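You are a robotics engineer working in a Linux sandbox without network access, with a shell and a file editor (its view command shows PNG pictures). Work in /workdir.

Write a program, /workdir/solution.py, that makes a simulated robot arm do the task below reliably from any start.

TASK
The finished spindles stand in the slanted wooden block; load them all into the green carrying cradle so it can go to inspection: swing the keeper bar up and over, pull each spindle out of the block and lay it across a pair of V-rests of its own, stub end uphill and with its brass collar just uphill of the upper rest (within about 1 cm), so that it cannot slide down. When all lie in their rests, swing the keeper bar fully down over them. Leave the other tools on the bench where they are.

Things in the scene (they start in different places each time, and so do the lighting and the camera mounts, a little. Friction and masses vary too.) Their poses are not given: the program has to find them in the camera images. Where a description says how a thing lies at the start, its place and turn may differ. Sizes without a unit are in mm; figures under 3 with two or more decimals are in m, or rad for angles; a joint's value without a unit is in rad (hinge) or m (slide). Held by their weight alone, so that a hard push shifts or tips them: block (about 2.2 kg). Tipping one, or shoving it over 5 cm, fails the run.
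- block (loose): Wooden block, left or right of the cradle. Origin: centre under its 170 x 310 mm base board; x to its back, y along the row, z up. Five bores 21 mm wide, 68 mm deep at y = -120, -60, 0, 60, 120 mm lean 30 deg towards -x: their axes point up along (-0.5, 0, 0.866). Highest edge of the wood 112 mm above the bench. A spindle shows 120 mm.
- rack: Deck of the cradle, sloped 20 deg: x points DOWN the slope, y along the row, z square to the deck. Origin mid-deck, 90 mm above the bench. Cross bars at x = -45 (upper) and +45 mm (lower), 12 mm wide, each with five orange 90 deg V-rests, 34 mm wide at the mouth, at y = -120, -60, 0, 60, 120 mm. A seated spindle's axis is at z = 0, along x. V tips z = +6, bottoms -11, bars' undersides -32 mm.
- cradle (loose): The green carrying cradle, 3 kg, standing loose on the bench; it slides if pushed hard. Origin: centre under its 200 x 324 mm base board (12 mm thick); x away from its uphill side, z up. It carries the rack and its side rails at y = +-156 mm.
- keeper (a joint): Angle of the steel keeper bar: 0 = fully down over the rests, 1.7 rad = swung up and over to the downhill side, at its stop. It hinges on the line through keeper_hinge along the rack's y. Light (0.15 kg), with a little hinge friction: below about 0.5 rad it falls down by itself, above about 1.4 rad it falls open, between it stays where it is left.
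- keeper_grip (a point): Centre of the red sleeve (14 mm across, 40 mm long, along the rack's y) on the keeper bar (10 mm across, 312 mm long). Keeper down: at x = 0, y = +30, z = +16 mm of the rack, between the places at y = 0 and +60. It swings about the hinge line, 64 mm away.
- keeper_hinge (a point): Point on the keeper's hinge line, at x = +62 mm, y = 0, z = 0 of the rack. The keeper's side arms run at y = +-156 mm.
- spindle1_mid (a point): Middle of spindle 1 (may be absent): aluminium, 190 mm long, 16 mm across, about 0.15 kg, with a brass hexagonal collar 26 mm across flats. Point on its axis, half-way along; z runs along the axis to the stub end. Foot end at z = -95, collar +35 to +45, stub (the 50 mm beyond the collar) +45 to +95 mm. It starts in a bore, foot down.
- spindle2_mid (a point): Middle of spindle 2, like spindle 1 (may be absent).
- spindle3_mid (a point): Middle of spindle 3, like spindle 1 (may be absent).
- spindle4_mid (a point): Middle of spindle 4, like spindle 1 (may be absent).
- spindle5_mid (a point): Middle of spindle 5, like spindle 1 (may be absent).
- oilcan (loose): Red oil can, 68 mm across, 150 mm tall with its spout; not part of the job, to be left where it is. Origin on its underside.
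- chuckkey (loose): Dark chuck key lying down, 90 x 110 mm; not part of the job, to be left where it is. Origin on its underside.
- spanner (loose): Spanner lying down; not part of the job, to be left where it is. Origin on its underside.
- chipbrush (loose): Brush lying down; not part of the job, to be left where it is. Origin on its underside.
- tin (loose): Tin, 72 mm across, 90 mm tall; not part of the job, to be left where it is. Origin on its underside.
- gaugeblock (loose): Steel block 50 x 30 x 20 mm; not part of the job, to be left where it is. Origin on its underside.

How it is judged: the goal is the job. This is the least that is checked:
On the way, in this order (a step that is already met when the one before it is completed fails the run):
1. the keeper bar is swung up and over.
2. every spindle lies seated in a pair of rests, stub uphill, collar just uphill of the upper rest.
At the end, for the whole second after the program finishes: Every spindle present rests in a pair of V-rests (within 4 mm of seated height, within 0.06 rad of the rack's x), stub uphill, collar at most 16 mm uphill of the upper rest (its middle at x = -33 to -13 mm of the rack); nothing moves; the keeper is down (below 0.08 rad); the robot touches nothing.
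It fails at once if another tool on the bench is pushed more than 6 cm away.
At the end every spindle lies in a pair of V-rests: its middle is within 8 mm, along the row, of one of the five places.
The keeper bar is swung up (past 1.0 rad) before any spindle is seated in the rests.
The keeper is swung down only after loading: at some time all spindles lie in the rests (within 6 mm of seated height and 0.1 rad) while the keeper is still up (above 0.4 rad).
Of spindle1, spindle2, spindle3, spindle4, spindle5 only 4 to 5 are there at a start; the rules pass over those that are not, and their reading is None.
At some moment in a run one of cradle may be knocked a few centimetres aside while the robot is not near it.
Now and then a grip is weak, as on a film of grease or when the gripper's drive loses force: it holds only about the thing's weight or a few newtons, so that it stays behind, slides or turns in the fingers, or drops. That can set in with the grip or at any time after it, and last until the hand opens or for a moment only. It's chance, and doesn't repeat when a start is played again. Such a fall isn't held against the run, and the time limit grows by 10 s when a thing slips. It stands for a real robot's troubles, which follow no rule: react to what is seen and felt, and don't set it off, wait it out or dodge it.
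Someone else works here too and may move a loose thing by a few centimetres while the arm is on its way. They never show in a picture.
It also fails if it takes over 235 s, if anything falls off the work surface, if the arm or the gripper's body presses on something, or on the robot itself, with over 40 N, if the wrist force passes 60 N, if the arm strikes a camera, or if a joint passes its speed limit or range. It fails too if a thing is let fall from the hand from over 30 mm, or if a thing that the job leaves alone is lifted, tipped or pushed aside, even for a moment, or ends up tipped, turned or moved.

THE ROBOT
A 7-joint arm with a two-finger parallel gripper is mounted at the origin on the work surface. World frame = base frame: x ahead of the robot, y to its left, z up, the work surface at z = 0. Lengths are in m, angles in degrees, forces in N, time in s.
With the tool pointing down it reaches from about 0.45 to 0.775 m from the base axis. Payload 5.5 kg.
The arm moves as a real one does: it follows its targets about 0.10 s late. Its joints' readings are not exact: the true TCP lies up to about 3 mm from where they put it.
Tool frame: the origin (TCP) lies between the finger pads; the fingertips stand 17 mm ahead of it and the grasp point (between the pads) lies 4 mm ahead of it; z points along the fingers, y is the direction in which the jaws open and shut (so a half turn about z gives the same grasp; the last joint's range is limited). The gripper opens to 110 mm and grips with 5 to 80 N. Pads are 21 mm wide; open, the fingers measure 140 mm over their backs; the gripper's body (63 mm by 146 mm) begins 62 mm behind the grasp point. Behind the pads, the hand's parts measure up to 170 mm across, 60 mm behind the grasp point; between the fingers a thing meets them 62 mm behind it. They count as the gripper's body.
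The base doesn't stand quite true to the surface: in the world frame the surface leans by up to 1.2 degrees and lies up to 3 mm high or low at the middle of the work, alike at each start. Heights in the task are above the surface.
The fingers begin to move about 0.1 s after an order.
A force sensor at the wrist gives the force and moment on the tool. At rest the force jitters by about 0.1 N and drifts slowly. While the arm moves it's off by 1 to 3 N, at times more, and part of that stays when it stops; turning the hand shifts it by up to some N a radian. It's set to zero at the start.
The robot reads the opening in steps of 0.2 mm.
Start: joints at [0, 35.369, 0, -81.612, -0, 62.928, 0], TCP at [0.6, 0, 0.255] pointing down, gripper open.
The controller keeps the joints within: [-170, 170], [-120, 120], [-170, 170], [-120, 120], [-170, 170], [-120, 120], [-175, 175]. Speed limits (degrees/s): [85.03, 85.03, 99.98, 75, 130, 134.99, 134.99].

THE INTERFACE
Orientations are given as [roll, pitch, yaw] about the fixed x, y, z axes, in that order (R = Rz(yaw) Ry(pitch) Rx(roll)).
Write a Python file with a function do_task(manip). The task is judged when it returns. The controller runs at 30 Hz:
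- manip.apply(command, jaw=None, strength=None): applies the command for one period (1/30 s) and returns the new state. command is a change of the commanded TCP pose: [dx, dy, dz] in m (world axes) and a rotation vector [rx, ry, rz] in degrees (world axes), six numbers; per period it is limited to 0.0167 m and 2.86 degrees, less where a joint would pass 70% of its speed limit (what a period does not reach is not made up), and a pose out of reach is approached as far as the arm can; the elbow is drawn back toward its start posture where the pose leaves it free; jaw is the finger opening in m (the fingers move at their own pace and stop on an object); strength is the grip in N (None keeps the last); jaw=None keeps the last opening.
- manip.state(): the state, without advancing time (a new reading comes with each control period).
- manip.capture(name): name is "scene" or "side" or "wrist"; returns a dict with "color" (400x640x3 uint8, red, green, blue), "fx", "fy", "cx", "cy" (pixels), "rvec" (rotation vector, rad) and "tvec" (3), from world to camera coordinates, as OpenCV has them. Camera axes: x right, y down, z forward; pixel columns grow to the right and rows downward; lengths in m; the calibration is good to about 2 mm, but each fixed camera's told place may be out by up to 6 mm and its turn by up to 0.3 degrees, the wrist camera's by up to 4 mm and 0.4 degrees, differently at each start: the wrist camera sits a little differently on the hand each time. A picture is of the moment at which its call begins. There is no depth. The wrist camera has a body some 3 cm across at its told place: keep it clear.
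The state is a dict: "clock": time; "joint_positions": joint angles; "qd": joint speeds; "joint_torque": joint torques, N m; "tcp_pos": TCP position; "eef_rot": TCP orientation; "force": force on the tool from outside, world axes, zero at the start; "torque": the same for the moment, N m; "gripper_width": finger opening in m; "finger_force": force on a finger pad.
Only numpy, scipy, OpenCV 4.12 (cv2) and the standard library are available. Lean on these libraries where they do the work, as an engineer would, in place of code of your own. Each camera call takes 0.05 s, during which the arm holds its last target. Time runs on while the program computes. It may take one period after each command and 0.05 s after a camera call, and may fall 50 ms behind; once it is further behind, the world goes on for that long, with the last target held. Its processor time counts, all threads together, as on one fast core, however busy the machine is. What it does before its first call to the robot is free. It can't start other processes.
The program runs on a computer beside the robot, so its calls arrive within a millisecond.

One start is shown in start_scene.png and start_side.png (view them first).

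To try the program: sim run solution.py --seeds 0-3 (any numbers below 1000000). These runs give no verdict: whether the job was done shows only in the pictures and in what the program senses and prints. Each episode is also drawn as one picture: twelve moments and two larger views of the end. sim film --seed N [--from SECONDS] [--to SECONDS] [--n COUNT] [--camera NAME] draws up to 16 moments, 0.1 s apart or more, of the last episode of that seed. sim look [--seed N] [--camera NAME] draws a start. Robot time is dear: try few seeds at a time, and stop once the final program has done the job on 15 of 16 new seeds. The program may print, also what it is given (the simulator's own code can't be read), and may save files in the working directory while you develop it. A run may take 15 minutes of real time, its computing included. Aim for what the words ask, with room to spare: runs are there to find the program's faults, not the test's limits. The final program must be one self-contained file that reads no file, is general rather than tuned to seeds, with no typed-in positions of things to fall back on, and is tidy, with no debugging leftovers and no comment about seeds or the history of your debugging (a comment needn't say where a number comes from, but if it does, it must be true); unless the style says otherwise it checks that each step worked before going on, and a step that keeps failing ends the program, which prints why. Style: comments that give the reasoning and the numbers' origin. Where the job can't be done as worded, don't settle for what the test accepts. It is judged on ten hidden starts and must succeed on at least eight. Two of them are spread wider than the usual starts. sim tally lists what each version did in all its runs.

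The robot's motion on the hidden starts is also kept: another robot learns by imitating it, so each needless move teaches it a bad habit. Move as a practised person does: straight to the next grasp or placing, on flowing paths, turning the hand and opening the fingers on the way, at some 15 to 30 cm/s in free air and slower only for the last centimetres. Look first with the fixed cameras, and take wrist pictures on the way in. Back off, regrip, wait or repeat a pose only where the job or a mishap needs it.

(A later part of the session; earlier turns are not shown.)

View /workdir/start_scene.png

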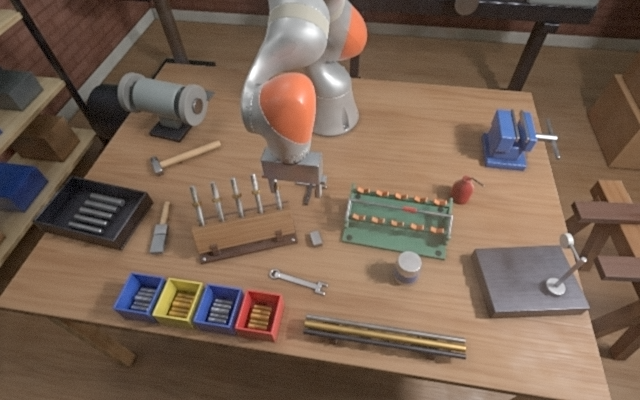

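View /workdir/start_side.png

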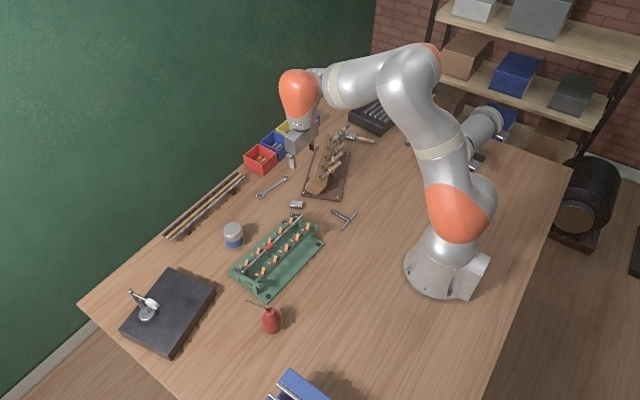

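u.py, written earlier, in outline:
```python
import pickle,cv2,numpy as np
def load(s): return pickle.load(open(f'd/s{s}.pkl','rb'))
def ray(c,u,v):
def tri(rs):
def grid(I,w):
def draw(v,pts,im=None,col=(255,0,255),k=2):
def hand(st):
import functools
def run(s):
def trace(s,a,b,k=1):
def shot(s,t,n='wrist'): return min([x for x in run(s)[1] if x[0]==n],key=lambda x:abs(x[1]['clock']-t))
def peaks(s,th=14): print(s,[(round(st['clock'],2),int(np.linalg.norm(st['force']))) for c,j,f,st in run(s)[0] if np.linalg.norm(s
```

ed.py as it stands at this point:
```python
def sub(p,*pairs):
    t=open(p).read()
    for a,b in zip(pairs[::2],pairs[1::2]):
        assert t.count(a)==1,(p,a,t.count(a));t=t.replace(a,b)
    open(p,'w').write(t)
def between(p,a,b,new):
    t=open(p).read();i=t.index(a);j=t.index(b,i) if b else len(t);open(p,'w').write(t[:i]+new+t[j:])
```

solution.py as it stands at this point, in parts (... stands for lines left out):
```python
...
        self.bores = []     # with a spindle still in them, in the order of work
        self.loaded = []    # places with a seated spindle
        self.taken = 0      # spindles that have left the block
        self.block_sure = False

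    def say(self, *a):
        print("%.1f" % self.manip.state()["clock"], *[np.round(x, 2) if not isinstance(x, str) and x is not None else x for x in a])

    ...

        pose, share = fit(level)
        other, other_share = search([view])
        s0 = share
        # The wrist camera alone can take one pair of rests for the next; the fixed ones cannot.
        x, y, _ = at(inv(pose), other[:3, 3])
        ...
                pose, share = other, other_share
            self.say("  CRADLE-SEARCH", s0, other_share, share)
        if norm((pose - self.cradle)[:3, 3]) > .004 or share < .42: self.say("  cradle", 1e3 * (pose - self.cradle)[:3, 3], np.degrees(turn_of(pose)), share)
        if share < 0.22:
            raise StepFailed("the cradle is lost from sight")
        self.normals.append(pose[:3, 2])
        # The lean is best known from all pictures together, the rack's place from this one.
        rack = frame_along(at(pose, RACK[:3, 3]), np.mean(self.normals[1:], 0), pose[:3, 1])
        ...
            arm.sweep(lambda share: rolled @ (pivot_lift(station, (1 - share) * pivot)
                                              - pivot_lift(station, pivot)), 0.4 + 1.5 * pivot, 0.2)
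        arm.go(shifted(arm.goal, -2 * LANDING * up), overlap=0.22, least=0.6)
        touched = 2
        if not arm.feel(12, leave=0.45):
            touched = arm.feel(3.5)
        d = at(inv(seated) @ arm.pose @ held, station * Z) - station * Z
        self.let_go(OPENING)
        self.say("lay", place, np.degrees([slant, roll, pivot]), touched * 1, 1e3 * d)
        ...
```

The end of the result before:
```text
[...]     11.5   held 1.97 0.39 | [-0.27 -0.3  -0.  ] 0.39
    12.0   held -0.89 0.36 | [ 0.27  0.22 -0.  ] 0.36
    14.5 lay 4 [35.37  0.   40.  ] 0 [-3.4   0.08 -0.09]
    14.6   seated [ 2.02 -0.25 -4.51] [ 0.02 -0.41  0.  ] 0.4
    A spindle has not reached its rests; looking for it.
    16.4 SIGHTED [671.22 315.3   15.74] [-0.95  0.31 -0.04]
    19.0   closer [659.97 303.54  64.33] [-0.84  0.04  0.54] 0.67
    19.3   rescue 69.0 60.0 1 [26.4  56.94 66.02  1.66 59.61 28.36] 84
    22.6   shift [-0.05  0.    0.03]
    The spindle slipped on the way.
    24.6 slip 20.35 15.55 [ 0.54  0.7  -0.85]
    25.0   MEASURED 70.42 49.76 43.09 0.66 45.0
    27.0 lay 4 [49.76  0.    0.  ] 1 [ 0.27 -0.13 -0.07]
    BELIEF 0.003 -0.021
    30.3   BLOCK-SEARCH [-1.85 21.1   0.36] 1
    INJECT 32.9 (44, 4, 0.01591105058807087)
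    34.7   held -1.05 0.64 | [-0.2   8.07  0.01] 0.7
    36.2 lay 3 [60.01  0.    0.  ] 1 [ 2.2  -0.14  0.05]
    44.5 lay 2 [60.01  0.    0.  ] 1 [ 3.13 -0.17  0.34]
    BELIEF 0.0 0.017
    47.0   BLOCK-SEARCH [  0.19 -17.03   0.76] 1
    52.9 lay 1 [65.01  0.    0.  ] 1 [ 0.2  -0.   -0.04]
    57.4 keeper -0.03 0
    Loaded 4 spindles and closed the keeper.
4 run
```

```bash
cd /workdir; python3 -c "
from u import *
print([round(x[3]['finger_force']) for x in run(13)[0] if 14.9<x[3]['clock']<16.1])"; python3 - <<'E'
from ed import *
import re,glob
J='src/g_job.py'
if 'poor_looks' not in open(J).read():
  sub(J,'''        if share < 0.22:
            raise StepFailed("the cradle is lost from sight")
''','''        self.poor_looks = self.poor_looks + 1 if share < 0.25 else 0  # one may just be blurred
        if self.poor_looks >= 3:
            raise StepFailed("the cradle is lost from sight")
''','''        self.block_sure = False

''','''        self.block_sure = False  # whether the wrist camera has confirmed the block's pose
        self.poor_looks = 0

''')
t=''.join(open(f).read() for f in sorted(glob.glob('src/*.py')))
t=re.sub(r'    def say\(self.*?\n\n','',t,flags=re.S)
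t=''.join(l for l in t.splitlines(True) if 'self.say(' not in l and l.strip() not in('s0 = share','touched = 2') and not l.strip().startswith('d = at(inv(seated)'))
t=t.replace('touched = arm.feel','arm.feel')
open('solution.py','w').write(t)
E
awk 'length>100{print NR": "length}' solution.py | tr '\n' ' '; python3 -m pyflakes solution.py; sed -n '/^# -* the job/,$p' solution.py
```

```bash
cd /workdir; sed -n '/^# -* spindles in pictures/,/^# -* the job/p' solution.py | head -c 29000
```

```text
[0, 0, 0, 0, 0, 0, 0, 0, 0, 0, 0, 45, 45, 45, 45, 45, 45, 45, 45, 45, 45, 45, 45, 45, 45, 19, 11, 10, 45, 45, 45, 45, 45]
269: 101 296: 101 358: 101 522: 102 632: 101 649: 104 919: 103 921: 101 971: 101 982: 103 1154: 104 1172: 101 1247: 102 1262: 104 1309: 101 # ---------------------------------------------------------------- the job

OPENING = 0.044    # 14 mm beside the shaft, and 15 mm from the fingers' backs to the next one
GRIP = 45.0
LANDING_GRIP = 28.0  # lets the rests turn the spindle in the fingers without shoving the cradle
TRIES = 4
SEEN = 0.33        # wrist pictures score a spindle 0.4 to 0.9, an empty bore or place about 0.2
BUMP = 8.0         # well above the 3 N that the force sensor is off by in motion
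LANDING = 0.004    # the last bit of a placing, which is done by feel
CLEAR = 0.155      # height that clears the open keeper and the stubs of seated spindles
CORNER = 0.38      # s by which the carry overlaps the pull: the foot is then 6 mm out of the bore
FOOT = -HALF_LENGTH * Z
SHOWN = -0.021     # lowest station that shows above a bore


class Job:
    def __init__(self, manip):
        self.manip = manip
        self.arm = Arm(manip)
        views = self.fixed_views()
        self.wrist_shot = manip.capture("wrist")
        self.mount = calibrate_mount(self.wrist_shot, self.arm.pose, self.arm.width)
        self.cradle, score = search_bench(views, cradle_probes)
        if score < 0.2:
            raise StepFailed("the cradle is not to be seen")
        self.block, score = search_bench(views, block_probes)
        if score < 0.12:
            raise StepFailed("the block is not to be seen")
        self.clutter = [self.other_brass(view) for view in views]
        self.normals = [Z]  # the bench's normal, as each picture of the cradle gave it
        self.bores = []     # with a spindle still in them, in the order of work
        self.loaded = []    # places with a seated spindle
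        self.taken = 0      # spindles that have left the block
        self.block_sure = False  # whether the wrist camera has confirmed the block's pose
        self.poor_looks = 0

    # ---- looking

    def fixed_views(self):
        return [View(self.manip.capture(name)) for name in ("scene", "side")]

    def wrist_view(self):
        hand, jaw = self.arm.pose, self.arm.width
        return View(self.manip.capture("wrist"), hand @ self.mount, hand, jaw)

    def in_sight(self, points):
        """Whether a wrist picture taken now would show the points."""
        hand = self.arm.pose
        return View(self.wrist_shot, hand @ self.mount, hand, self.arm.width).shows(points)

    @property
    def bench(self):
        """The leaning bench's frame under the robot, as the cradle standing on it shows it."""
        return self.cradle @ inv(frame((*self.cradle[:2, 3], 0), turn_of(self.cradle) * Z))

    def other_brass(self, view):
        """Mask of what looks like brass at the start without being a collar."""
        mask = cv2.dilate(np.uint8(view.brass > 0.25), np.ones((5, 5), np.uint8))
        ends = view.pixels([at(standing(bore), COLLAR * Z) for bore in (0, 4)], self.block)
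        return cv2.line(mask, *ends.astype(int), 0, 20) > 0

    def known_spindles(self):
        return ([self.block @ standing(bore) for bore in self.bores]
                + [self.cradle @ seat(place) for place in self.loaded])

    def track_cradle(self, view, held=None):
        """Refine the cradle's pose in a wrist picture; find it anew if it has been moved."""
        level = frame_along(self.cradle[:3, 3], np.mean(self.normals, 0), self.cradle[:3, 1])
        spindles = [seat(place) for place in self.loaded]
        if held is not None:
            spindles.append(inv(level) @ view.hand @ held)

        def fit(start):
            return fit_edges(view, view.green, lambda eye: cradle_outline(eye, spindles), start,
                             start, [0.02, 0.02, 0.002, 0.006, 0.006, 0.1], (12, 12, 6, 3, 2))

        def search(views):
            return fit(search_bench(views, cradle_probes, self.bench, level)[0])

        pose, share = fit(level)
        other, other_share = search([view])
        # The wrist camera alone can take one pair of rests for the next; the fixed ones cannot.
        x, y, _ = at(inv(pose), other[:3, 3])
        rival = other_share > share and np.hypot(x, (y + 0.03) % 0.06 - 0.03) > 0.004
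        jumped = norm((pose - level)[:2, 3]) > (0.005 if len(self.normals) > 1 else 0.013)
        if share < 0.33 or rival or jumped:
            other, other_share = search([view] + self.fixed_views())
            if other_share > share - 0.12:
                pose, share = other, other_share
        self.poor_looks = self.poor_looks + 1 if share < 0.25 else 0  # one may just be blurred
        if self.poor_looks >= 3:
            raise StepFailed("the cradle is lost from sight")
        self.normals.append(pose[:3, 2])
        # The lean is best known from all pictures together, the rack's place from this one.
        rack = frame_along(at(pose, RACK[:3, 3]), np.mean(self.normals[1:], 0), pose[:3, 1])
        self.cradle = rack @ frame(-RACK[:3, 3])

    def survey_block(self):
        """Find the block and its spindles while the hand is not in front of it."""
        views = self.fixed_views()
        self.block, _ = search_bench(views, block_probes, self.bench, self.block)
        # The side camera looks along the spindles, so only the scene camera tells them apart.
        scores = [fit_spindle(views[:1], self.block @ standing(bore), [0.004] * 3 + [0.02] * 2,
                              lowest=SHOWN)[1] for bore in range(5)]
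        self.bores = list(range(5))
        if min(scores) < 0.55 * np.median(scores):  # at most one is absent
            self.bores.remove(np.argmin(scores))
        # From the cradle's side first, so that no spindle is carried past a standing one.
        if at(inv(self.block), self.cradle[:3, 3])[1] > 0:
            self.bores.reverse()

    # ---- moving in on something

    def approach(self, target, way_back, aim, overlap=0.3, until=lambda: False, subject=None):
        """Flow through target + way_back on to a target that aim(wrist view) refines on the way.

        The first picture is put off for a moment if the points subject are not yet in sight.
        The last few centimetres are left queued. Returns False, with the arm stopped, if aim
        gives None or until() comes to hold.
        """
        arm, run_in = self.arm, 0.85
        for _ in range(TRIES):
            arm.travel(shifted(target, way_back), overlap)
            arm.go(target, overlap=0.35, least=run_in)
            if subject is not None:
                arm.run(run_in + 0.1)
                while arm.end - arm.time > 0.6 and not self.in_sight(subject):
                    arm.tick()
            for leave, tolerance in ((run_in + 0.1, 0.05), (0.45, 0.01)):
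                target = None if arm.run(leave, until) else aim(self.wrist_view())
                if target is None:
                    arm.halt()
                    return False
                if mismatch(inv(arm.goal) @ target) > tolerance or arm.astray():
                    break  # too far off to be bent in on the way that is left
                arm.correct(target)
            else:
                return True
            arm.settle()
        raise StepFailed("the hand cannot be brought to its target")

    def rise(self, height, speed=0.2):
        """Queue a lift to that height, unless the hand is there already."""
        if height > self.arm.goal[2, 3]:
            self.arm.go(lifted(self.arm.goal, height), speed, overlap=0.2, least=0.6)

    def creep_to(self, target, way_back):
        """Come down from above the fixtures, and queue the last 25 mm slowly enough to feel."""
        arm = self.arm
        near = shifted(target, 0.025 * way_back)
        above = shifted(near, 0.06 * way_back)
        arm.travel(lifted(above, 0.23), 0.3)
        self.approach(near, 0.06 * way_back, lambda view: near, overlap=0.4)
        if not arm.feel(BUMP, leave=0.15):
            arm.go(target, speed=0.017, overlap=0.15)

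    # ---- the keeper

    def swing_keeper(self, start, end):
        """Lead the keeper by its sleeve from one angle to the other, and see that it is there."""
        arm = self.arm
        for _ in range(TRIES):
            holds = [frame_along(sleeve(start) - 0.003 * Z, np.tan(tilt) * X - Z, side * X)
                     for tilt in rad([0, -10, 10]) for side in (1, -1)]
            hold = min(holds, key=lambda hold: (
                strain(self.cradle @ np.array([hold, shifted(hold, sleeve(end) - sleeve(start))])).max()
                + abs(hold[0, 2]) + 0.1 * norm(turn_of(inv(arm.goal) @ self.cradle @ hold))))

            def aim(view):
                self.track_cradle(view)
                return self.cradle @ hold

            def arc(share):
                # The sleeve rolls on the pad that pushes it and would wedge there on the steep
                # first part of the arc, unless the pad gains well over its 7 mm a radian.
                swung = share * (end - start)
                rolled = 0.014 * min(abs(swung), 0.8) * Z
                return self.cradle[:3, :3] @ (sleeve(start + swung) - sleeve(start) + rolled)

            arm.set_jaw(0.038)  # the fingers' backs then fit between the cross bars
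            self.approach(self.cradle @ hold, HOVER * Z, aim)
            jammed = arm.feel(BUMP, leave=0.1)
            if not jammed:
                arm.set_jaw(0.016, 15)  # a loose fork: squeezed, the turning sleeve drags the cradle
                arm.sweep(arc, 1.3, overlap=-0.15)
                jammed = arm.feel(20)
            arm.release(0.038)
            arm.go(shifted(arm.goal, 0.07 * Z), least=0.6)
            arm.run(leave=0.3)
            angle = keeper_angle([self.wrist_view()], self.cradle)
            if angle is None:
                arm.run()
                angle = keeper_angle([self.wrist_view()] + self.fixed_views(), self.cradle)
            if angle is None:
                raise StepFailed("the keeper's sleeve is not to be seen")
            if (angle > 1.55 if end > 1 else angle < 0.06) and not jammed:
                return
            start = np.clip(angle, 0, KEEPER_OPEN)
        raise StepFailed(f"the keeper stays at {start:.2f} rad")

    # ---- out of the block

    def close_on(self, spindle, limit=BUMP):
        """Finish the run in and grip. Returns the spindle's pose in the hand, or None."""
        arm = self.arm
        arm.feel(limit, leave=0.06)
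        width = arm.grip(GRIP)
        if abs(width - 2 * SHAFT_RADIUS) > 0.003:
            return None
        return in_jaws(inv(arm.pose) @ spindle)

    def reach_for_bore(self, bore, hold):
        """Move in on the spindle in a bore. Returns its pose, or None if the bore is empty."""
        views, spindle, misses = [], self.block @ standing(bore), 0

        def fit():
            guess = self.block @ standing(bore)
            shift = [0.003, 0.005, 0.005] if self.block_sure else [0.005, 0.008, 0.006]
            found, score = fit_spindle(views[-2:], guess, shift + [0.02, 0.01], lowest=SHOWN)
            good = score > SEEN and shows_collar(views[-1], found)
            return found, good, at(found, COLLAR * Z) - at(guess, COLLAR * Z)

        def aim(view):
            nonlocal spindle, views, misses
            first = not views and not misses
            views.append(view)
            found, good, offset = fit()
            if not good or norm(offset) > (0.01 if self.block_sure else 0.02):
                self.block, _ = search_bench([view] + self.fixed_views(), block_probes,
                                             self.bench, self.block)  # it may have been moved
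                views, self.block_sure = [view], False
                found, good, offset = fit()
            if not good:
                # The first picture may be blurred by the motion, so it cannot prove a bore empty.
                views, misses = [], misses + 1
                return self.block @ standing(bore) @ hold if first else None
            spindle, self.block, self.block_sure = found, shifted(self.block, offset), True
            return spindle @ hold

        self.arm.set_jaw(OPENING)
        target = spindle @ hold
        collar = at(spindle, lattice(COLLAR * Z, (0, 0.014, 0.015), (1, 0.014, 0.03)))
        arrived = self.approach(target, -HOVER * target[:3, 2], aim, subject=collar)
        return spindle if arrived else None

    def let_go(self, opening):
        """Open and back off along the fingers; the next move blends into the end of that."""
        arm = self.arm
        arm.release(max(opening, arm.width + 0.008))
        arm.go(arm.goal @ frame(-0.06 * Z), least=0.55)
        arm.run(leave=0.3)

    def empty_handed(self):
        return self.arm.width < 0.012

    def slide(self, view, held):
        """How far the picture shows the spindle out along its axis, and how well it matches."""
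        guess = view.hand @ held
        found, score = fit_spindle([view], guess, [0.002, 0.001, 0.006, 0.01, 0.01], station_of(held))
        return at(inv(guess), found[:3, 3])[2], score

    def slipped(self, view, held):
        """Whether the picture shows the spindle to have slid or sagged in the fingers."""
        if station_of(held) < COLLAR:
            return False  # the collar is behind the fingers, out of the camera's sight
        slide, score = self.slide(view, held)
        far, far_score = slipped_pose([view], view.hand @ held, station_of(held))
        if abs(slide) > 0.0045 or far_score > score + 0.2:
            return True
        if far_score < score + 0.08:
            return False
        # Glare can make a shaft look as if it had sagged, so a doubt goes to the side camera.
        poses = self.arm.pose @ np.array([held, inv(view.hand) @ far])
        level, sagged = loose_scores(View(self.manip.capture("side")), poses[:, :3, 3], poses[:, :3, 2])
        return sagged + far_score > level + score + 0.15

    def measure_hold(self, held, most_sag=1.5):
        """The spindle's pose in the hand after a slip, from all three cameras."""
        view = self.wrist_view()
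        found, score = slipped_pose([view] + self.fixed_views(), view.hand @ held,
                                    station_of(held), most_sag)
        held = in_jaws(inv(view.hand) @ found)
        return held

    def pull(self, spindle):
        """Grip a standing spindle and draw it out. Returns its pose in the hand, or None."""
        arm = self.arm
        start, out = arm.goal, self.block[:3, :3] @ PULL_AXIS

        def trouble():
            return arm.squeeze < GRIP / 2 or norm(arm.force) > 20

        for _ in range(TRIES):
            held = self.close_on(spindle)
            if held is None:
                return None
            arm.go(shifted(start, PULL * out), least=1.1)
            if not arm.run(0.6, trouble):
                slide, score = self.slide(self.wrist_view(), held)  # the foot is still in the bore
                if abs(slide) < 0.006 and not arm.run(CORNER, trouble):
                    return held @ frame(slide * Z)
            print("The spindle slipped or stuck while being drawn.")
            arm.settle()
            if not self.empty_handed():
                held = self.measure_hold(held, most_sag=0)
                drawn = (arm.pose @ held - spindle)[:3, 3] @ out
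                if drawn > 0.066 and not self.empty_handed():
                    arm.go(shifted(start, PULL * out), least=0.7)
                    return held
                # Still guided by the bore: let it down with a light grip, then take a fresh one.
                arm.set_jaw(0.0, 8)
                arm.go(shifted(arm.goal, -max(drawn - 0.004, 0) * out), speed=0.05)
                arm.feel(4)
            arm.release(OPENING)
            arm.go(start, speed=0.1, least=0.4)
        raise StepFailed("a spindle does not come out of its bore")

    # ---- into the cradle

    def carry(self, held, place):
        """Bring the spindle to just over its rests. Returns (held, slant, roll), or None if lost."""
        arm = self.arm

        def target():
            seated = self.cradle @ seat(place)
            lift = pivot_lift(station_of(held), slant - slant_of(held))
            offset = seated[:3, :3] @ (at(frame(turn=roll * Z), lift) + LANDING * X)
            return shifted(hand_at_seat(seated, held, slant, roll), offset)

        def aim(view):
            if self.slipped(view, held):
                return None
            self.track_cradle(view, held)
            return target()

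        def trouble():
            return (self.empty_handed() or arm.squeeze < squeeze / 2
                    or norm(arm.force) > BUMP + 2)

        for _ in range(TRIES + 2):
            squeeze = arm.squeeze
            slant, roll = placing(self.cradle @ seat(place), held)
            hover = max(HOVER, CLEAR - at(target() @ held, FOOT)[2])
            if self.approach(target(), hover * Z, aim, CORNER, trouble):
                return held, slant, roll
            print("The spindle slipped on the way.")
            arm.settle()
            if not self.empty_handed():
                held = self.measure_hold(held)
            if self.empty_handed() or arm.squeeze < 0.3:
                return None
            self.rise(arm.goal[2, 3] + CLEAR - at(arm.goal @ held, FOOT)[2])
        raise StepFailed("a spindle keeps shifting in the fingers")

    def lay(self, held, place):
        """Carry the spindle to a place and set it down by feel. False if it is lost on the way."""
        arm = self.arm
        carried = self.carry(held, place)
        if carried is None:
            return False
        held, slant, roll = carried
        seated = self.cradle @ seat(place)
        up, rolled = seated[:3, 0], (seated @ frame(turn=roll * Z))[:3, :3]
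        station, pivot = station_of(held), slant - slant_of(held)
        arm.set_jaw(0.0, LANDING_GRIP)
        if pivot > 0.01:
            arm.sweep(lambda share: rolled @ (pivot_lift(station, (1 - share) * pivot)
                                              - pivot_lift(station, pivot)), 0.4 + 1.5 * pivot, 0.2)
        arm.go(shifted(arm.goal, -2 * LANDING * up), overlap=0.22, least=0.6)
        if not arm.feel(12, leave=0.45):
            arm.feel(3.5)
        self.let_go(OPENING)
        return True

    def is_seated(self, view, place, least=SEEN):
        """Whether a spindle lies true in a place, with its collar within 1 cm of the upper rest."""
        seated = self.cradle @ seat(place)
        found, score = fit_spindle([view], seated, [0.002, 0.002, 0.005, 0.02, 0.01])
        error = inv(seated) @ found
        _, aside, uphill = error[:3, 3]
        return (score > least and shows_collar(view, found) and abs(error[1, 2]) < 0.05
                and abs(aside) < 0.005 and -0.008 < uphill < 0.005)

    # ---- after a fall

    def look_down_on(self, point, height, y_axis=Y):
        """Wrist picture centred on the point, with the hand at that height and out of the way."""
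        arm, outward = self.arm, unit(point * (1, 1, 0))
        poses = [frame_along(point, -Z - np.tan(lean) * outward, y_axis)
                 @ frame((-0.015, 0, (point[2] - height) / np.cos(lean)))
                 for lean in rad([0, -10, 10, -20, 20, -30, 30, 40])]
        self.rise(0.23)
        arm.run(leave=0.3)
        arm.set_jaw(0.11)
        arm.travel(min(poses, key=lambda pose: max(strain(pose), 0.3)), 0.3)
        arm.run()
        return self.wrist_view()

    def count_rack(self):
        """See where the cradle is and which places hold a seated spindle."""
        view = self.look_down_on(at(self.cradle @ RACK, -0.06 * X), 0.33, self.cradle[:3, 1])
        self.track_cradle(view)
        angle = keeper_angle([view], self.cradle)
        if angle is not None and angle < 1.45:
            print("The keeper has been knocked back.")
            self.swing_keeper(max(angle, 0), KEEPER_OPEN - 0.08)
        # From here the whole length shows, so a spindle that lies true matches well.
        self.loaded = [place for place in range(5) if self.is_seated(view, place, SEEN + 0.15)]
        return view

    def examine(self, guess):
        """(pose, nearby tools) of a stray spindle, or None. Its height takes several pictures."""
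        points = [at(guess, 0.02 * Z) + 0.06 * np.array([np.cos(a), np.sin(a), 0])
                  for a in rad([0, 120, 240])]
        points.sort(key=lambda point: norm(point - self.arm.goal[:3, 3]))
        views = [self.look_down_on(point, max(0.25, point[2] + 0.2)) for point in points]
        guesses = [guess] + stray_guesses(views, [np.False_] * 3, self.known_spindles(),
                                          directions(7000))[:9]
        spindle, score = max((fit_spindle(views, start, [0.004, 0.004, 0.004, 0.04, 0.1])
                              for start in guesses), key=lambda result: result[1])
        spindle, score = fit_spindle(views, spindle, [0.003, 0.001, 0.002, 0.01, 0.05])
        if score < SEEN or any(alike(spindle, known) for known in self.known_spindles()):
            return None
        return (frame_along(spindle[:3, 3], spindle[:3, 2], np.cross(spindle[:3, 2], Z)),
                tool_spots(views, self.bench, spindle))

    def locate_stray(self, view, last_seen):
        """Find a spindle that is neither in a bore nor seated, changing viewpoint if need be."""
        wrong = []
        for viewpoint in [None] + 2 * [last_seen, self.block[:3, 3], self.cradle[:3, 3]]:
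            if viewpoint is not None:
                view = self.look_down_on(viewpoint, 0.33)
            guesses = stray_guesses([view] + self.fixed_views(), [np.False_] + self.clutter,
                                    self.known_spindles() + wrong, directions(2500))
            if guesses:
                finding = self.examine(guesses[0])
                if finding is not None:
                    return finding
                wrong.append(guesses[0])
        raise StepFailed("a fallen spindle is nowhere to be seen")

    def rescue(self, spindle, tools, failed):
        """Try to pick up a stray spindle and lay it in the nearest free place."""
        arm = self.arm
        place = min(self.free_places(),
                    key=lambda place: norm((self.cradle @ seat(place) - spindle)[:3, 3]))
        boxes = obstacles(self.bench, self.block, self.cradle, self.known_spindles())
        hold, direct = plan_rescue(spindle, self.cradle @ seat(place), boxes, tools, failed)
        target = spindle @ hold
        arm.set_jaw(NARROW)
        self.creep_to(target, -target[:3, 2])
        held = self.close_on(spindle, 4)
        if held is None:
            failed.append(target)
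            self.let_go(NARROW)
            return
        shift = way_clear(spindle, target, boxes)
        if shift.any():
            arm.go(shifted(arm.goal, shift), speed=0.06)
        # High enough for the spindle to swing round over those still standing.
        self.rise(0.22 + arm.goal[2, 3] - at(arm.goal @ held, [FOOT, -FOOT])[:, 2].min(), 0.12)
        if arm.feel(12, CORNER):
            failed.append(target)
            arm.go(target, speed=0.04)  # it has caught on something: put it back
            arm.feel(12)
            self.let_go(NARROW)
        elif direct:
            self.lay(held, place)
        elif not self.empty_handed():
            arm.run()
            spot = free_spot(self.fixed_views(), self.bench, boxes, held)
            self.creep_to(shifted(spot, -0.004 * Z), Z)
            arm.feel(4)
            self.let_go(NARROW)

    def gather_strays(self):
        """Go on until every spindle taken is seated in the rack or stands in a bore again."""
        failed = []
        for _ in range(2 * TRIES):
            last_seen = self.arm.goal[:3, 3] * (0.9, 0.9, 0)  # spindles topple toward the robot
            view = self.count_rack()
            if len(self.loaded) >= self.taken:
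                return
            spindle, tools = self.locate_stray(view, last_seen)
            bores = [bore for bore in range(5) if alike(spindle, self.block @ standing(bore))]
            if bores:
                self.bores.insert(0, bores[0])
                self.taken -= 1
                if len(self.loaded) >= self.taken:
                    return
            else:
                self.rescue(spindle, tools, failed)
        raise StepFailed("a fallen spindle could not be put into its rests")

    # ---- all together

    def free_places(self):
        return [place for place in range(5) if place not in self.loaded]

    def load_next(self):
        hold, place = plan_transfer(self.block, self.bores, self.cradle, self.free_places())
        bore, held = self.bores.pop(0), None
        for attempt in range(TRIES):
            spindle = self.reach_for_bore(bore, hold)
            if spindle is None and attempt == 0 and len(self.bores) + self.taken == 4:
                return  # this is the one empty bore after all
            if spindle is not None:
                held = self.pull(spindle)
            if spindle is None or held is not None:
                break
            self.let_go(OPENING)
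        else:
            raise StepFailed("the fingers keep missing a spindle in the block")
        self.taken += 1
        if held is not None and self.lay(held, place) and self.is_seated(self.wrist_view(), place):
            self.loaded.append(place)
        else:
            print("A spindle has not reached its rests; looking for it.")
            self.gather_strays()

    def run(self):
        self.swing_keeper(0.0, KEEPER_OPEN - 0.08)  # from there it sinks on to its stop
        self.survey_block()
        for _ in range(len(self.bores) + TRIES):  # a spindle may drop back into its bore
            if self.bores:
                self.load_next()
        if self.bores:
            raise StepFailed("spindles keep ending up in the block")
        self.swing_keeper(KEEPER_OPEN, 0.02)
        self.arm.run()
        print(f"Loaded {len(self.loaded)} spindles and closed the keeper.")


def do_task(manip):
    try:
        Job(manip).run()
    except StepFailed as reason:
        print(f"Stopped: {reason}.")
```

```text
# ---------------------------------------------------------------- spindles in pictures

# Stations are places along a spindle, from its middle toward the stub; three lie past its ends.
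STATIONS = np.float32([-108, -85, -65, -45, -20, -5, 10, 25, 56, 71, 86, 108, 125]) / 1000


def spindle_scores(view, mids, axes, lowest=-HALF_LENGTH):
    """How well spindles at mids, with stubs along axes, match a picture: 0 to about 1.

    A match has a brass collar, a shaft that is greyer than what lies beside it and an edge
    along each side, and no shaft past its ends. It is only looked at from station lowest on.
    """
    mids, axes = np.float32(mids), np.float32(axes)
    sight = mids - np.float32(view.eye)
    sides = unit(np.cross(axes, sight))
    basis = np.stack([mids, axes, sides, np.cross(axes, sides)]).reshape(4, -1)
    pixel = float(norm(sight, axis=1).mean()) / view.focal

    def read(image, along, across, toward=0.0):
        """Values [offset, station, spindle]; offsets go across the axis and toward the camera."""
        weights = np.ones((len(across), len(along), 4), np.float32)
        weights[..., 1] = along
        weights[..., 2], weights[..., 3] = np.reshape(across, (-1, 1)), np.reshape(toward, (-1, 1))
        points = (weights.reshape(-1, 4) @ basis).reshape(-1, len(mids), 3)
        values = view.sample(image, view.pixels(points))
        return values.reshape(weights.shape[:2] + values.shape[1:])

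    stations = STATIONS[STATIONS >= lowest]
    on = abs(stations) < HALF_LENGTH
    seen = read(view.clear, np.append(stations[on], COLLAR), [0])[0]
    grey = read(view.grey, stations, [-0.002, 0.002, -0.014, 0.014])
    body = np.clip((grey[:2] - grey[2:]).min(0), -0.3, 0.7) / 0.7

    # The glint along a shaft has stronger edges than the shaft itself, but it has no calm
    # background just outside them.
    radii = SHAFT_RADIUS + pixel * np.array([-1, 1, 2, 3]) + (0, 0, 0.0006, 0.0016)
    rim = read(view.log, stations[on], np.outer(radii, (-1, 1)).ravel())
    steps = np.sqrt(np.square(rim[:6] - rim[2:]) @ np.ones(3, np.float32))
    edges = (steps[:2] / (steps[:2] + 2 * (steps[2:4] + steps[4:]) + 0.03)).mean(0)
    shaft = (0.25 * body[on] + 0.9 * (edges - 0.22)) * seen[:-1]  # plain texture gives about 0.22

    # The collar is read round the side that faces the camera, just within and just past its faces.
    around = rad([-75, -40, 0, 40, 75])
    brass = read(view.brass, COLLAR + np.array([-0.0045, 0.0045, -0.007, 0.007]),
                 0.0115 * np.sin(around), 0.012 * np.cos(around)).mean(0)
    collar = np.float32([0.5, 0.5, -0.25, -0.25]) @ brass * seen[-1]
    return 0.4 * collar + shaft.mean(0) - 0.04 * np.maximum(body[~on], 0).sum(0)


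def alike(one, other):
    """Whether two spindle poses can be the same spindle: middles and stubs about agree."""
    points = np.outer((0, HALF_LENGTH), Z)
    return norm(at(one, points) - at(other, points), axis=1).max() < 0.014


def shows_collar(view, spindle):
    """Whether there is brass on the side of the spindle's collar that faces the camera."""
    collar, axis = at(spindle, COLLAR * Z), spindle[:3, 2]
    side = unit(np.cross(axis, collar - view.eye))
    around = rad(np.arange(-75, 76, 15))
    points = collar + 0.012 * (np.outer(np.cos(around), np.cross(axis, side))
                               + np.outer(np.sin(around), side))
    # One facet will do: the others may mirror the bench or a lamp.
    return np.sort(view.sample(view.brass, view.pixels(points)[None])[0])[-4:].mean() > 0.6


def loose_scores(view, mids, axes):
    """spindle_scores for a fixed camera, whose picture may be a centimetre out."""
    offsets = lattice(0, (0.009, 0.009), (0.003, 0.003)) @ view.camera[:3, :2].T
    scores = spindle_scores(view, (mids + offsets[:, None]).reshape(-1, 3),
                            np.tile(axes, (len(offsets), 1)))
    return scores.reshape(len(offsets), -1).max(0)


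def fit_spindle(views, guess, sigmas, pivot=COLLAR, lowest=-HALF_LENGTH):
    """Best matching spindle pose near a guess, and its score (cross-entropy search).

    sigmas say how far the guess may be out: the shift along its x, y and z of the point at
    station pivot, and the turn about its x and y.
    """
    def unpack(samples):
        errors = samples * sigmas
        axes = unit(np.c_[errors[:, 4], -errors[:, 3], np.ones(len(errors))]) @ guess[:3, :3].T
        return at(guess, errors[:, :3] + pivot * Z) - pivot * axes, axes

    random = np.random.default_rng(0)
    samples = random.standard_normal((500, 5))
    for _ in range(8):
        mids, axes = unpack(samples)
        scores = np.mean([spindle_scores(view, mids, axes, lowest) for view in views], axis=0)
        best = np.argsort(0.01 * (samples ** 2).sum(1) - scores)[:20]
        centre = samples[best].mean(0)
        samples = np.vstack([samples[best[:5]], centre + random.standard_normal((120, len(best)))
                             @ (samples[best] - centre) * 1.2 / np.sqrt(len(best))])
    return frame_along(mids[best].mean(0), axes[best].mean(0), guess[:3, 1]), float(scores[best[0]])


def slipped_pose(views, guess, station, most_sag=1.5):
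    """Best match among the ways a held spindle can go: sliding out and sagging foot down."""
    slides, sags = lattice((0.014, most_sag / 2), (0.02, most_sag / 2), (0.002, 0.05)).T
    axes = np.c_[np.sin(sags), 0 * sags, np.cos(sags)] @ guess[:3, :3].T
    mids = at(guess, station * Z) - (station + slides)[:, None] * axes
    scores = spindle_scores(views[0], mids, axes)
    # The wrist picture gives the slide that goes with each sag; the others tell sags apart better.
    picks = [np.where(sags == sag, scores, -1).argmax() for sag in np.unique(sags)]
    votes = scores[picks] + sum(loose_scores(view, mids[picks], axes[picks]) for view in views[1:])
    best = picks[votes.argmax()]
    return fit_spindle(views[:1], frame_along(mids[best], axes[best], guess[:3, 1]),
                       [0.003, 0.001, 0.003, 0.01, 0.02], station + slides[best])


def collar_rays(view, ignore, known):
    """Lines of sight to collar-sized patches of brass, but for ignore and the known spindles."""
    # Where green blends into wood or orange there is a yellowish fringe, but a thin one.
    width = 3 if view.hand is None else 5
    mask = cv2.morphologyEx(np.uint8((view.brass * view.clear > 0.3) & ~ignore), cv2.MORPH_OPEN,
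                            np.ones((width, width), np.uint8))
    _, _, stats, centres = cv2.connectedComponentsWithStats(mask)
    rays = unit(np.c_[centres, np.ones(len(centres))] @ inv(view.projection[:, :3]).T)
    reach = view.eye[2] / np.maximum(-rays[:, 2], 0.1)
    size = np.sqrt(stats[:, cv2.CC_STAT_AREA]) * reach / view.focal
    keep = (size > 0.007) & (size < 0.06)
    for pose in known:
        keep &= norm(np.cross(at(pose, COLLAR * Z) - view.eye, rays), axis=1) > 0.017
    return rays[keep]


def directions(count):
    """Unit vectors spread evenly over the sphere (Fibonacci lattice)."""
    z = np.linspace(-0.999, 0.999, count)
    azimuth = np.pi * (3 - np.sqrt(5)) * np.arange(count)
    return np.c_[np.cos(azimuth) * np.sqrt(1 - z * z), np.sin(azimuth) * np.sqrt(1 - z * z), z]


def stray_guesses(views, ignores, known, all_axes):
    """Rough poses, likeliest first, of spindles that are not among the known ones.

    Collars are placed where two cameras' lines of sight meet, or else on the bench.
    """
    rays = [(view, ray) for view, ignore in zip(views, ignores)
            for ray in collar_rays(view, ignore, known)]
    sightings = [[(view, view.eye + ray * (0.014 - view.eye[2]) / ray[2])] for view, ray in rays]
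    for (one, ray_one), (two, ray_two) in combinations(rays, 2):
        if one is not two:
            depths = np.linalg.lstsq(np.c_[ray_one, -ray_two], two.eye - one.eye, rcond=None)[0]
            sightings.append([(one, one.eye + depths[0] * ray_one),
                              (two, two.eye + depths[1] * ray_two)])
    found = []
    for sighting in sightings:
        collar = np.mean([point for _, point in sighting], axis=0)
        if (norm(sighting[0][1] - collar) > 0.009 or not -0.01 < collar[2] < 0.2
                or collar[0] < 0.1 or norm(collar[:2]) > 0.85):
            continue
        axes = all_axes if len(sighting) > 1 else all_axes[abs(all_axes[:, 2]) < 0.06]
        lowest_end = collar[2] - COLLAR * axes[:, 2] - HALF_LENGTH * abs(axes[:, 2])
        axes = axes[lowest_end > -0.011]
        scores = sum(spindle_scores(view, point - COLLAR * axes, axes) for view, point in sighting)
        for _ in range(3):  # the best few directions that differ by 20 deg or more
            axis = axes[scores.argmax()]
            found.append((scores.max(), frame_along(collar - COLLAR * axis, axis, np.cross(axis, Z))))
            scores[axes @ axis > np.cos(rad(20))] = 0
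    return [pose for score, pose in sorted(found, key=lambda item: -item[0]) if score > 0.25]


# ---------------------------------------------------------------- the arm

PERIOD = 1 / 30
# The links of this arm (a KUKA iiwa 14); they give the start pose from the start joints.
SHOULDER, UPPER_ARM, FOREARM, HAND = 0.36, 0.42, 0.40, 0.266
JOINT_SPEEDS = rad([85, 85, 75, 130, 135, 135])  # joint 3, which only swivels, left out


def joints_for(poses):
    """Joints 1, 2, 4, 5, 6, 7 with the elbow up, for one hand pose or an array of them."""
    wrist = poses[..., :3, 3] - HAND * poses[..., :3, 2] - SHOULDER * Z
    span = np.minimum(norm(wrist, axis=-1), UPPER_ARM + FOREARM - 1e-6)
    swing = np.arctan2(wrist[..., 1], wrist[..., 0])
    elbow = np.arccos((span ** 2 - UPPER_ARM ** 2 - FOREARM ** 2) / (2 * UPPER_ARM * FOREARM))
    shoulder = np.arccos(unit(wrist)[..., 2]) - np.arcsin(FOREARM * np.sin(elbow) / span)
    forearm = Rotation.from_euler("ZY", np.stack([swing, shoulder + elbow], -1).reshape(-1, 2))
    hand = forearm.inv().as_matrix().reshape(poses[..., :3, :3].shape) @ poses[..., :3, :3]
    return np.stack([swing, shoulder, elbow, np.arctan2(hand[..., 1, 2], hand[..., 0, 2]),
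                     np.arccos(np.clip(hand[..., 2, 2], -1, 1)),
                     np.arctan2(hand[..., 2, 1], -hand[..., 2, 0])], -1)


def strain(poses):
    """0 for hand poses with room in every joint, about 1 where a joint's room ends."""
    _, _, elbow, twist, bend, spin = np.moveaxis(np.degrees(joints_for(poses)), -1, 0)
    excess = [(elbow - 108) / 10, (45 - elbow) / 25, (bend - 105) / 12, (30 - bend) / 18,
              (abs(twist) - 70) / 50, (abs(spin) - 145) / 20]
    return (np.maximum(excess, 0) ** 2).sum(0)


def lifted(pose, height):
    """The pose raised to at least that height: straight up, if the joints have room for that."""
    lifts = [max(height - pose[2, 3], 0) * Z + out * unit(pose[:3, 3] * (1, 1, 0))
             for out in (0, 0.02, -0.02, 0.05, -0.05, 0.09)]
    return shifted(pose, min(lifts, key=lambda lift: max(
        0.85, *(strain(shifted(pose, share * lift)) for share in (0.3, 0.6, 1)))))


class Stroke:
    """A shift and a turn that start and end at rest. Strokes that overlap add up."""

    def __init__(self, path, turn, start, duration):
        self.path, self.turn = path, turn  # path: share of the way -> shift
        self.start, self.end = start, start + duration

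    def add_to(self, pose, time):
        phase = min(max((time - self.start) / (self.end - self.start), 0), 1)
        share = (1 - np.cos(np.pi * phase)) / 2
        return moved(pose, self.path(share), share * self.turn)


def moved(pose, shift, turn):
    """The pose shifted, and turned about its own origin, in world axes."""
    result = frame(turn=turn) @ pose
    result[:3, 3] = pose[:3, 3] + shift
    return result


def mismatch(error):
    """A pose error as one length: its shift plus what its turn does 8 cm away."""
    return norm(error[:3, 3]) + 0.08 * norm(turn_of(error))


class Arm:
    """Plays a queue of overlapping strokes through the incremental controller."""

    def __init__(self, manip):
        self.manip = manip
        self.jaw, self.strength = None, None
        self.sent = self.pose
        self.recent = deque([self.sent], maxlen=7)
        self.forces = deque([self.force], maxlen=5)
        self.time = 0.0
        self.halt()

    @property
    def pose(self):
        state = self.manip.state()
        turn = Rotation.from_euler("xyz", state["eef_rot"], degrees=True)
        return frame(state["tcp_pos"], turn.as_rotvec())

    @property
    def force(self):
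        return np.array(self.manip.state()["force"])

    @property
    def width(self):
        return self.manip.state()["gripper_width"]

    @property
    def squeeze(self):
        return self.manip.state()["finger_force"]

    def halt(self):
        """Drop what is left of the queued motion."""
        self.origin = self.goal = self.sent
        self.strokes, self.end = [], self.time

    def sweep(self, path, duration, overlap=0.0, turn=np.zeros(3)):
        """Queue a stroke that begins overlap seconds before the last one ends."""
        start = max(self.time, self.end - overlap)
        self.strokes.append(Stroke(path, turn, start, duration))
        self.goal, self.end = moved(self.goal, path(1), turn), max(self.end, start + duration)

    def go(self, target, speed=0.2, overlap=0.0, least=0.3, bow=np.zeros(3)):
        """Queue a stroke, straight but for a bow. speed is its mean; the peak is 1.57 times that."""
        shift, turn = target[:3, 3] - self.goal[:3, 3], turn_of(target @ inv(self.goal))
        duration = max(least, norm(shift) / speed, norm(turn) / rad(48))
        self.sweep(lambda share: share * (shift + 4 * (1 - share) * bow), duration, overlap, turn)

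    def travel(self, target, overlap):
        """Queue a long move that keeps within the joints' ranges."""
        spins = joints_for(np.array([self.goal, target]))[:, -1]
        if abs(spins[1] - spins[0]) > rad(130):
            # The shortest turn might run the last joint into its stop: pass its middle value.
            middle = (self.goal[:3, 3] + target[:3, 3]) / 2
            yaw = np.arctan2(middle[1], middle[0]) - spins.mean()
            lean = min(rad([0, 10, -10, 20, -20]), key=lambda lean: strain(
                frame((norm(middle[:2]), 0, middle[2]), (np.pi + lean) * Y)))
            self.go(moved(frame(middle, yaw * Z) @ frame(turn=np.pi * Y), 0,
                          lean * unit(np.cross(Z, middle))), overlap=overlap)
            overlap = 0.6
        middle = moved(self.goal, (target - self.goal)[:3, 3] / 2, turn_of(target @ inv(self.goal)) / 2)
        # A straight line can pass too near the base for the elbow.
        bows = np.outer(np.arange(0, 0.11, 0.02), unit(middle[:3, 3] * (1, 1, 0)))
        bow = min(bows, key=lambda bow: strain(shifted(middle, bow)) + 5 * norm(bow))
        self.go(target, overlap=overlap, least=0.7, bow=bow)

    def correct(self, target, least=0.35):
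        """Bend the motion under way so that it ends at a new target."""
        self.go(target, speed=0.12, overlap=np.inf, least=least)

    def planned(self, time):
        pose = self.origin
        for stroke in self.strokes:
            pose = stroke.add_to(pose, time)
        return pose

    def tick(self):
        """One control period.

        The controller drops what exceeds its limits (70% of a joint's speed, 2.86 deg
        a period), so the strokes' clock is slowed to stay below them and below 0.33 m/s.
        """
        now, ahead = self.planned(self.time), self.planned(self.time + PERIOD)
        joint_step = np.diff(np.unwrap(joints_for(np.array([now, ahead])), axis=0), axis=0)
        haste = max(1, (abs(joint_step) / (0.58 * PERIOD * JOINT_SPEEDS)).max(),
                    norm(turn_of(ahead @ inv(now))) / rad(2.6),
                    norm(ahead[:3, 3] - now[:3, 3]) / (0.33 * PERIOD))
        self.time += PERIOD / min(haste, 5)
        pose = self.planned(self.time)
        command = np.r_[pose[:3, 3] - self.sent[:3, 3], np.degrees(turn_of(pose @ inv(self.sent)))]
        self.manip.apply(command, jaw=self.jaw, strength=self.strength)
        self.sent = pose
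        self.recent.append(pose)
        self.forces.append(self.force)
        while self.strokes and self.strokes[0].end <= self.time:
            self.origin = self.strokes.pop(0).add_to(self.origin, self.time)

    def run(self, leave=0.0, until=lambda: False):
        """Play all but the last leave seconds. Stops and returns True if until() holds."""
        while self.time < self.end - leave:
            self.tick()
            if until():
                self.halt()
                return True
        return False

    def feel(self, limit, leave=0.0):
        """Like run(), but stops and returns True if the force changes by more than limit."""
        free = np.median(self.forces, axis=0)  # the median passes over the jolt after a picture
        if not self.run(leave, lambda: norm(self.force - free) > limit):
            return False
        # The targets run 0.1 s ahead of the hand; take back what it has not yet travelled.
        ahead = (self.sent - self.pose)[:3, 3]
        self.sweep(lambda share: -share * ahead, PERIOD)
        self.run()
        return True

    def astray(self):
        """Whether the hand is off the path just sent, as after the controller cut a command."""
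        errors = inv(self.pose) @ np.array(self.recent)
        errors = np.vstack([errors, (errors[1:] + errors[:-1]) / 2])
        return min(mismatch(error) for error in errors) > 0.005  # it follows within 3.5 mm

    def settle(self):
        """Stop, and go on from where the hand really is."""
        self.halt()
        for _ in range(self.recent.maxlen):
            self.tick()
        self.resync()

    def resync(self):
        """At rest, make up for anything the controller has cut from the commands."""
        if mismatch(inv(self.pose) @ self.sent) > 0.0025:
            self.sent = self.pose
            self.halt()

    def set_jaw(self, opening, strength=None):
        self.jaw, self.strength = opening, strength

    def grip(self, strength):
        """Close the fingers until they stop; returns the opening."""
        self.set_jaw(0.0, strength)
        widths = [self.width]
        while len(widths) < 8 or (widths[-3] - widths[-1] > 0.0003 and len(widths) < 60):
            self.tick()
            widths.append(self.width)
        self.resync()
        return widths[-1]

    def release(self, opening):
        """Open the fingers; returns as soon as the pads are 2 mm clear on each side."""
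        free = min(self.width + 0.004, opening - 0.001)
        self.set_jaw(opening)
        for _ in range(30):
            self.tick()
            if self.width > free:
                break


# ---------------------------------------------------------------- choosing grasps

GRASP_POINT = 0.004 * Z
STUB = 0.069       # station gripped: the middle of the stub, which overhangs the rack freely
HOVER = 0.09       # length of the straight run in to a grasp or a placing
PULL = 0.125       # 70 mm free the foot; the rest rounds the corner into the carry
PULL_AXIS = unit(BORE_AXIS + LEAN_AXIS)  # leads off both walls that the spindle leans on
SLANTS = rad(np.arange(30, 86, 5))
ROLLS = rad([0, -8, 8, -16, 16])  # at 16 deg the hand's body still clears the neighbours


def seat(place):
    """Pose, in the cradle, of a seated spindle. At x = -16 mm the collar meets the upper rest."""
    return RACK @ frame_along((-0.0205, ROW[place], 0), -X, Y)


def grasp(station, slant, roll=0.0):
    """Hand pose on a spindle: slant is its angle to the stub, roll its turn about the axis."""
    return (frame(station * Z, roll * Z) @ frame(turn=(np.pi + slant) * Y) @ frame(-GRASP_POINT))


def station_of(held):
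    """Where along the spindle the pads are, from its pose in the hand."""
    return at(inv(held), GRASP_POINT)[2]


def in_jaws(held):
    """The pose in the hand that the flat pads leave a spindle: in the plane between them."""
    # Its x axis stays on the hand's side, also if the hand has taken it the other way round.
    return frame_along(held[:3, 3] * (1, 0, 1), held[:3, 2] * (1, 0, 1), np.sign(held[1, 1]) * Y)


STUB_GRASPS = np.array([[grasp(STUB, slant, roll) for roll in ROLLS] for slant in SLANTS])


def stoop(hands):
    """Cost of tilting the hand until its body dips to where the 150 mm oil can could be."""
    lowest = hands[..., 2, 3] - 0.056 * hands[..., 2, 2] - abs(hands[..., 2, :2]) @ (0.0315, 0.085)
    return 100 * np.maximum(0.157 - lowest, 0)


def grasp_costs(spindle, way_out):
    """Cost of each of STUB_GRASPS: the arm's strain there and on the way out, and the roll."""
    hands = spindle @ STUB_GRASPS
    poses = np.array([hands, hands @ frame(-HOVER * Z), shifted(hands, way_out)])
    return strain(poses).max(0) + stoop(hands) + 2 * ROLLS ** 2


def plan_transfer(block, bores, cradle, places):
    """Grasp and place for the first of bores, leaving good places for the others.

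    A spindle tips by 36 deg from bore to rest, and the slant of the grasp shares that between
    the two ends: a far block wants an upright hand, and so does a near cradle.
    """
    picks = np.array([grasp_costs(block @ standing(bore), PULL * block[:3, :3] @ PULL_AXIS)
                      for bore in bores])
    puts = np.array([grasp_costs(cradle @ seat(place), HOVER * Z) for place in places])
    # Strain at the cradle counts less once it is high: placing() can pivot the spindle instead.
    costs = (picks.min(2)[:, None] + 0.4 * np.log1p(puts.min(2) / 0.4)
             + 0.5 * (SLANTS - rad(55)) ** 2)
    in_order = 0.004 * np.subtract.outer(bores, places) ** 2
    column = linear_sum_assignment(costs.min(2) + in_order)[1][0]
    slant = costs[0, column].argmin()
    return STUB_GRASPS[slant, picks[0, slant].argmin()], places[column]


def slant_of(held):
    return np.arctan2(held[0, 2], -held[2, 2])


def hand_at_seat(seated, held, slant, roll):
    """The hand's pose once the spindle is seated and has pivoted to that slant."""
    station = station_of(held) * Z
    return (seated @ frame(station, roll * Z) @ frame(turn=(slant - slant_of(held)) * Y)
            @ frame(-station) @ inv(held))


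def placing(seated, held):
    """(slant, roll) with which the arm can best lay down the spindle as it is held.

    If that is more slant than it is held with, it arrives too steep, lands on the lower rest
    and pivots between the pads while the stub is lowered, which takes about 5 N.
    """
    pivots = rad(np.arange(0, 101, 5)) if station_of(held) > COLLAR else [0]
    pivots, rolls = np.transpose([(pivot, roll) for pivot in pivots
                                  for roll in (ROLLS if pivot < rad(14) else [0])])
    options = np.c_[slant_of(held) + pivots, rolls]
    hands = np.array([hand_at_seat(seated, held, *option) for option in options])
    return options[np.argmin(strain(hands) + stoop(hands) + 2 * rolls ** 2 + 2 * pivots)]


def pivot_lift(station, angle):
    """Offset of the pads from their seated place while the spindle is angle too steep.

    The shaft then lies on the lower rest's far edge, at station -71 mm. The steeper it is, the
    more overhang and room it is given, since its angle is only known to a few degrees.
    """
    sin, cos = np.sin(angle), np.cos(angle)
    lever = station + 0.071
    return ((lever - 0.02 * sin) * np.array([sin, 0, cos]) - lever * Z
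            + 0.018 * sin ** 2 * np.array([cos, 0, -sin]))


# ---------------------------------------------------------------- picking up a fallen spindle

def obstacles(bench, block, cradle, spindles):
    """Boxes (pose, half sizes) around what the hand could hit, the bench first."""
    bar = sleeve(KEEPER_OPEN) * (1, 0, 1)
    boxes = [(bench @ frame(-Z), (3, 3, 1)),
             (block @ frame(BLOCK_BOARD[2] * Z), BLOCK_BOARD),
             (block @ frame(BORE_MOUTH - 0.042 * BORE_AXIS, rad(-30) * Y), (0.028, 0.148, 0.042)),
             (cradle @ frame(CRADLE_BOARD[2] * Z), CRADLE_BOARD),
             (cradle @ frame(bar), (0.007, 0.16, 0.007))]
    for side in (-1, 1):
        boxes += [(cradle @ RACK @ frame((side * 0.045, 0, -0.014)), (0.006, 0.156, 0.018)),
                  (cradle @ RACK @ frame((0, side * 0.156, -0.024)), (0.08, 0.008, 0.012)),
                  (cradle @ RACK @ frame((0.074, side * 0.156, 0.025)), (0.017, 0.008, 0.035)),
                  (cradle @ frame((0, side * 0.156, 0.03)), (0.06, 0.006, 0.03))]
    return boxes + [(pose, (0.01, 0.01, HALF_LENGTH)) for pose in spindles]


def clearance(poses, points, boxes):
    """For each pose, how far the points carried by it stay from the boxes."""
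    poses = np.asarray(poses)
    world = np.float32(points @ poses[:, :3, :3].transpose(0, 2, 1) + poses[:, None, :3, 3])
    gaps = []
    for pose, half in boxes:
        x, y, z = cv2.split(abs(cv2.transform(world, inv(pose)[:3])))
        gaps.append(np.maximum(np.maximum(x - half[0], y - half[1]), z - half[2]).min(1))
    return np.min(gaps, axis=0)


NARROW = 0.032  # opening for a fallen spindle, which may lie close beside something
FINGER_POINTS = np.array(list(product(
    (-0.0105, 0, 0.0105), np.outer((-1, 1), (NARROW / 2, NARROW / 2 + 0.015)).flat,
    np.linspace(-0.05, 0.017, 8))))
# The front of the body and the wrist camera, both 6 mm oversize: neither may touch anything.
HAND_POINTS = np.vstack([FINGER_POINTS,
                         lattice((0, 0, -0.05), (0.0375, 0.09, 0), (0.0125, 0.012, 1)),
                         lattice((0, 0, -0.095), (0.0375, 0.09, 0.015), (0.0375, 0.03, 0.03)),
                         lattice((-0.066, -0.005, -0.12), [0.021] * 3, [0.021] * 3)])
SPINDLE_POINTS = np.vstack([lattice(0, (0.004, 0.004, 0.09), (0.008, 0.008, 0.012)),
                            lattice(COLLAR * Z, (0.01, 0.01, 0), (0.02, 0.02, 1))])


def tool_spots(views, bench, spindle):
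    """Places near a fallen spindle where every picture shows grey or black instead of bench."""
    spots = at(bench, lattice((*spindle[:2, 3], 0.008), (0.14, 0.14, 0), (0.004, 0.004, 1)))
    grey = np.min([view.sample(view.grey - np.median(view.grey), view.pixels(spots)[None])[0]
                   for view in views], axis=0)
    local = at(inv(spindle), spots)
    elsewhere = (norm(local[:, :2], axis=1) > 0.014) | (abs(local[:, 2]) > 0.1)
    return spots[(grey > 0.7) & elsewhere]


def reach_cost(hands):
    """The strain, made prohibitive where a joint would reach its limit."""
    strains = strain(hands)
    return 2 * strains + 40 * np.maximum(strains - 0.85, 0)


def plan_rescue(spindle, seated, boxes, tools, failed):
    """(hold, direct): a grasp on a fallen spindle, and whether it can go straight to its rests so.

    It can if held by the stub, or by the part of the shaft that ends up between the cross bars.
    The jaws may stand a little askew, which they put right as they close, to spare the last joint.
    """
    options = np.array(list(product(
        (STUB, 0.082, 0.012, -0.012, -0.03, -0.06, -0.082), rad(np.arange(45, 136, 15)),
        rad([0, -14, 14, -27, 27]), rad([0, -12, 12, 180]), (0, 0.004, 0.007))))
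    station, slant, roll, skew, shallow = options.T
    holds = np.array([grasp(*option[:3]) @ frame(-option[4] * Z, option[3] * Z) for option in options])
    hands = spindle @ holds
    room = np.min([clearance(hands @ frame(-back * Z), HAND_POINTS, boxes) for back in (0, 0.04)], 0)
    reach = reach_cost(np.array([hands, hands @ frame(-HOVER * Z)])).max(0)

    laid = {key: strain(seated @ grasp(*key)) for key in set(zip(station, slant))}
    put = np.array([laid[key] for key in zip(station, slant)])
    by_stub = station > COLLAR
    by_shaft = (abs(station + 0.02) < 0.015) & (slant > rad(70))
    put = np.where(by_stub & (slant < rad(80)), np.minimum(put, 0.5), put)  # it can be pivoted
    direct = (by_stub | by_shaft) & (slant < rad(110)) & (skew < 1) & (put < 0.85)

    costs = (reach + np.where(direct, put, 5) + 0.5 * ~by_stub + 0.2 * (station > STUB)
             + (slant - rad(75)) ** 2 + 2 * roll ** 2 + 10 * np.sin(skew) ** 2 + 40 * shallow
             + 600 * np.maximum(0.003 - room, 0) + 30 * np.maximum(0.008 - room, 0))
    if len(tools):
        fingers = FINGER_POINTS @ hands[:, :3, :3].transpose(0, 2, 1) + hands[:, None, :3, 3]
        gaps = KDTree(tools).query(fingers, distance_upper_bound=0.01)[0].min(1)
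        costs += 400 * np.maximum(0.01 - gaps, 0)
    for hand in failed:  # do not repeat a grasp that has missed
        costs += 3 * (norm((hands - hand)[:, :3] * (0.02, 0.02, 0.02, 1), axis=(1, 2)) < 0.012)
    best = costs.argmin()
    if room[best] < -0.008 or strain(hands[best]) > 1.3:
        raise StepFailed("a fallen spindle lies where the fingers cannot get at it")
    return holds[best], direct[best]


def way_clear(spindle, hand, boxes):
    """The shift, if any, that a gripped spindle needs before it can be lifted straight up."""
    headings = [unit(np.array([np.cos(azimuth), np.sin(azimuth), climb])
```

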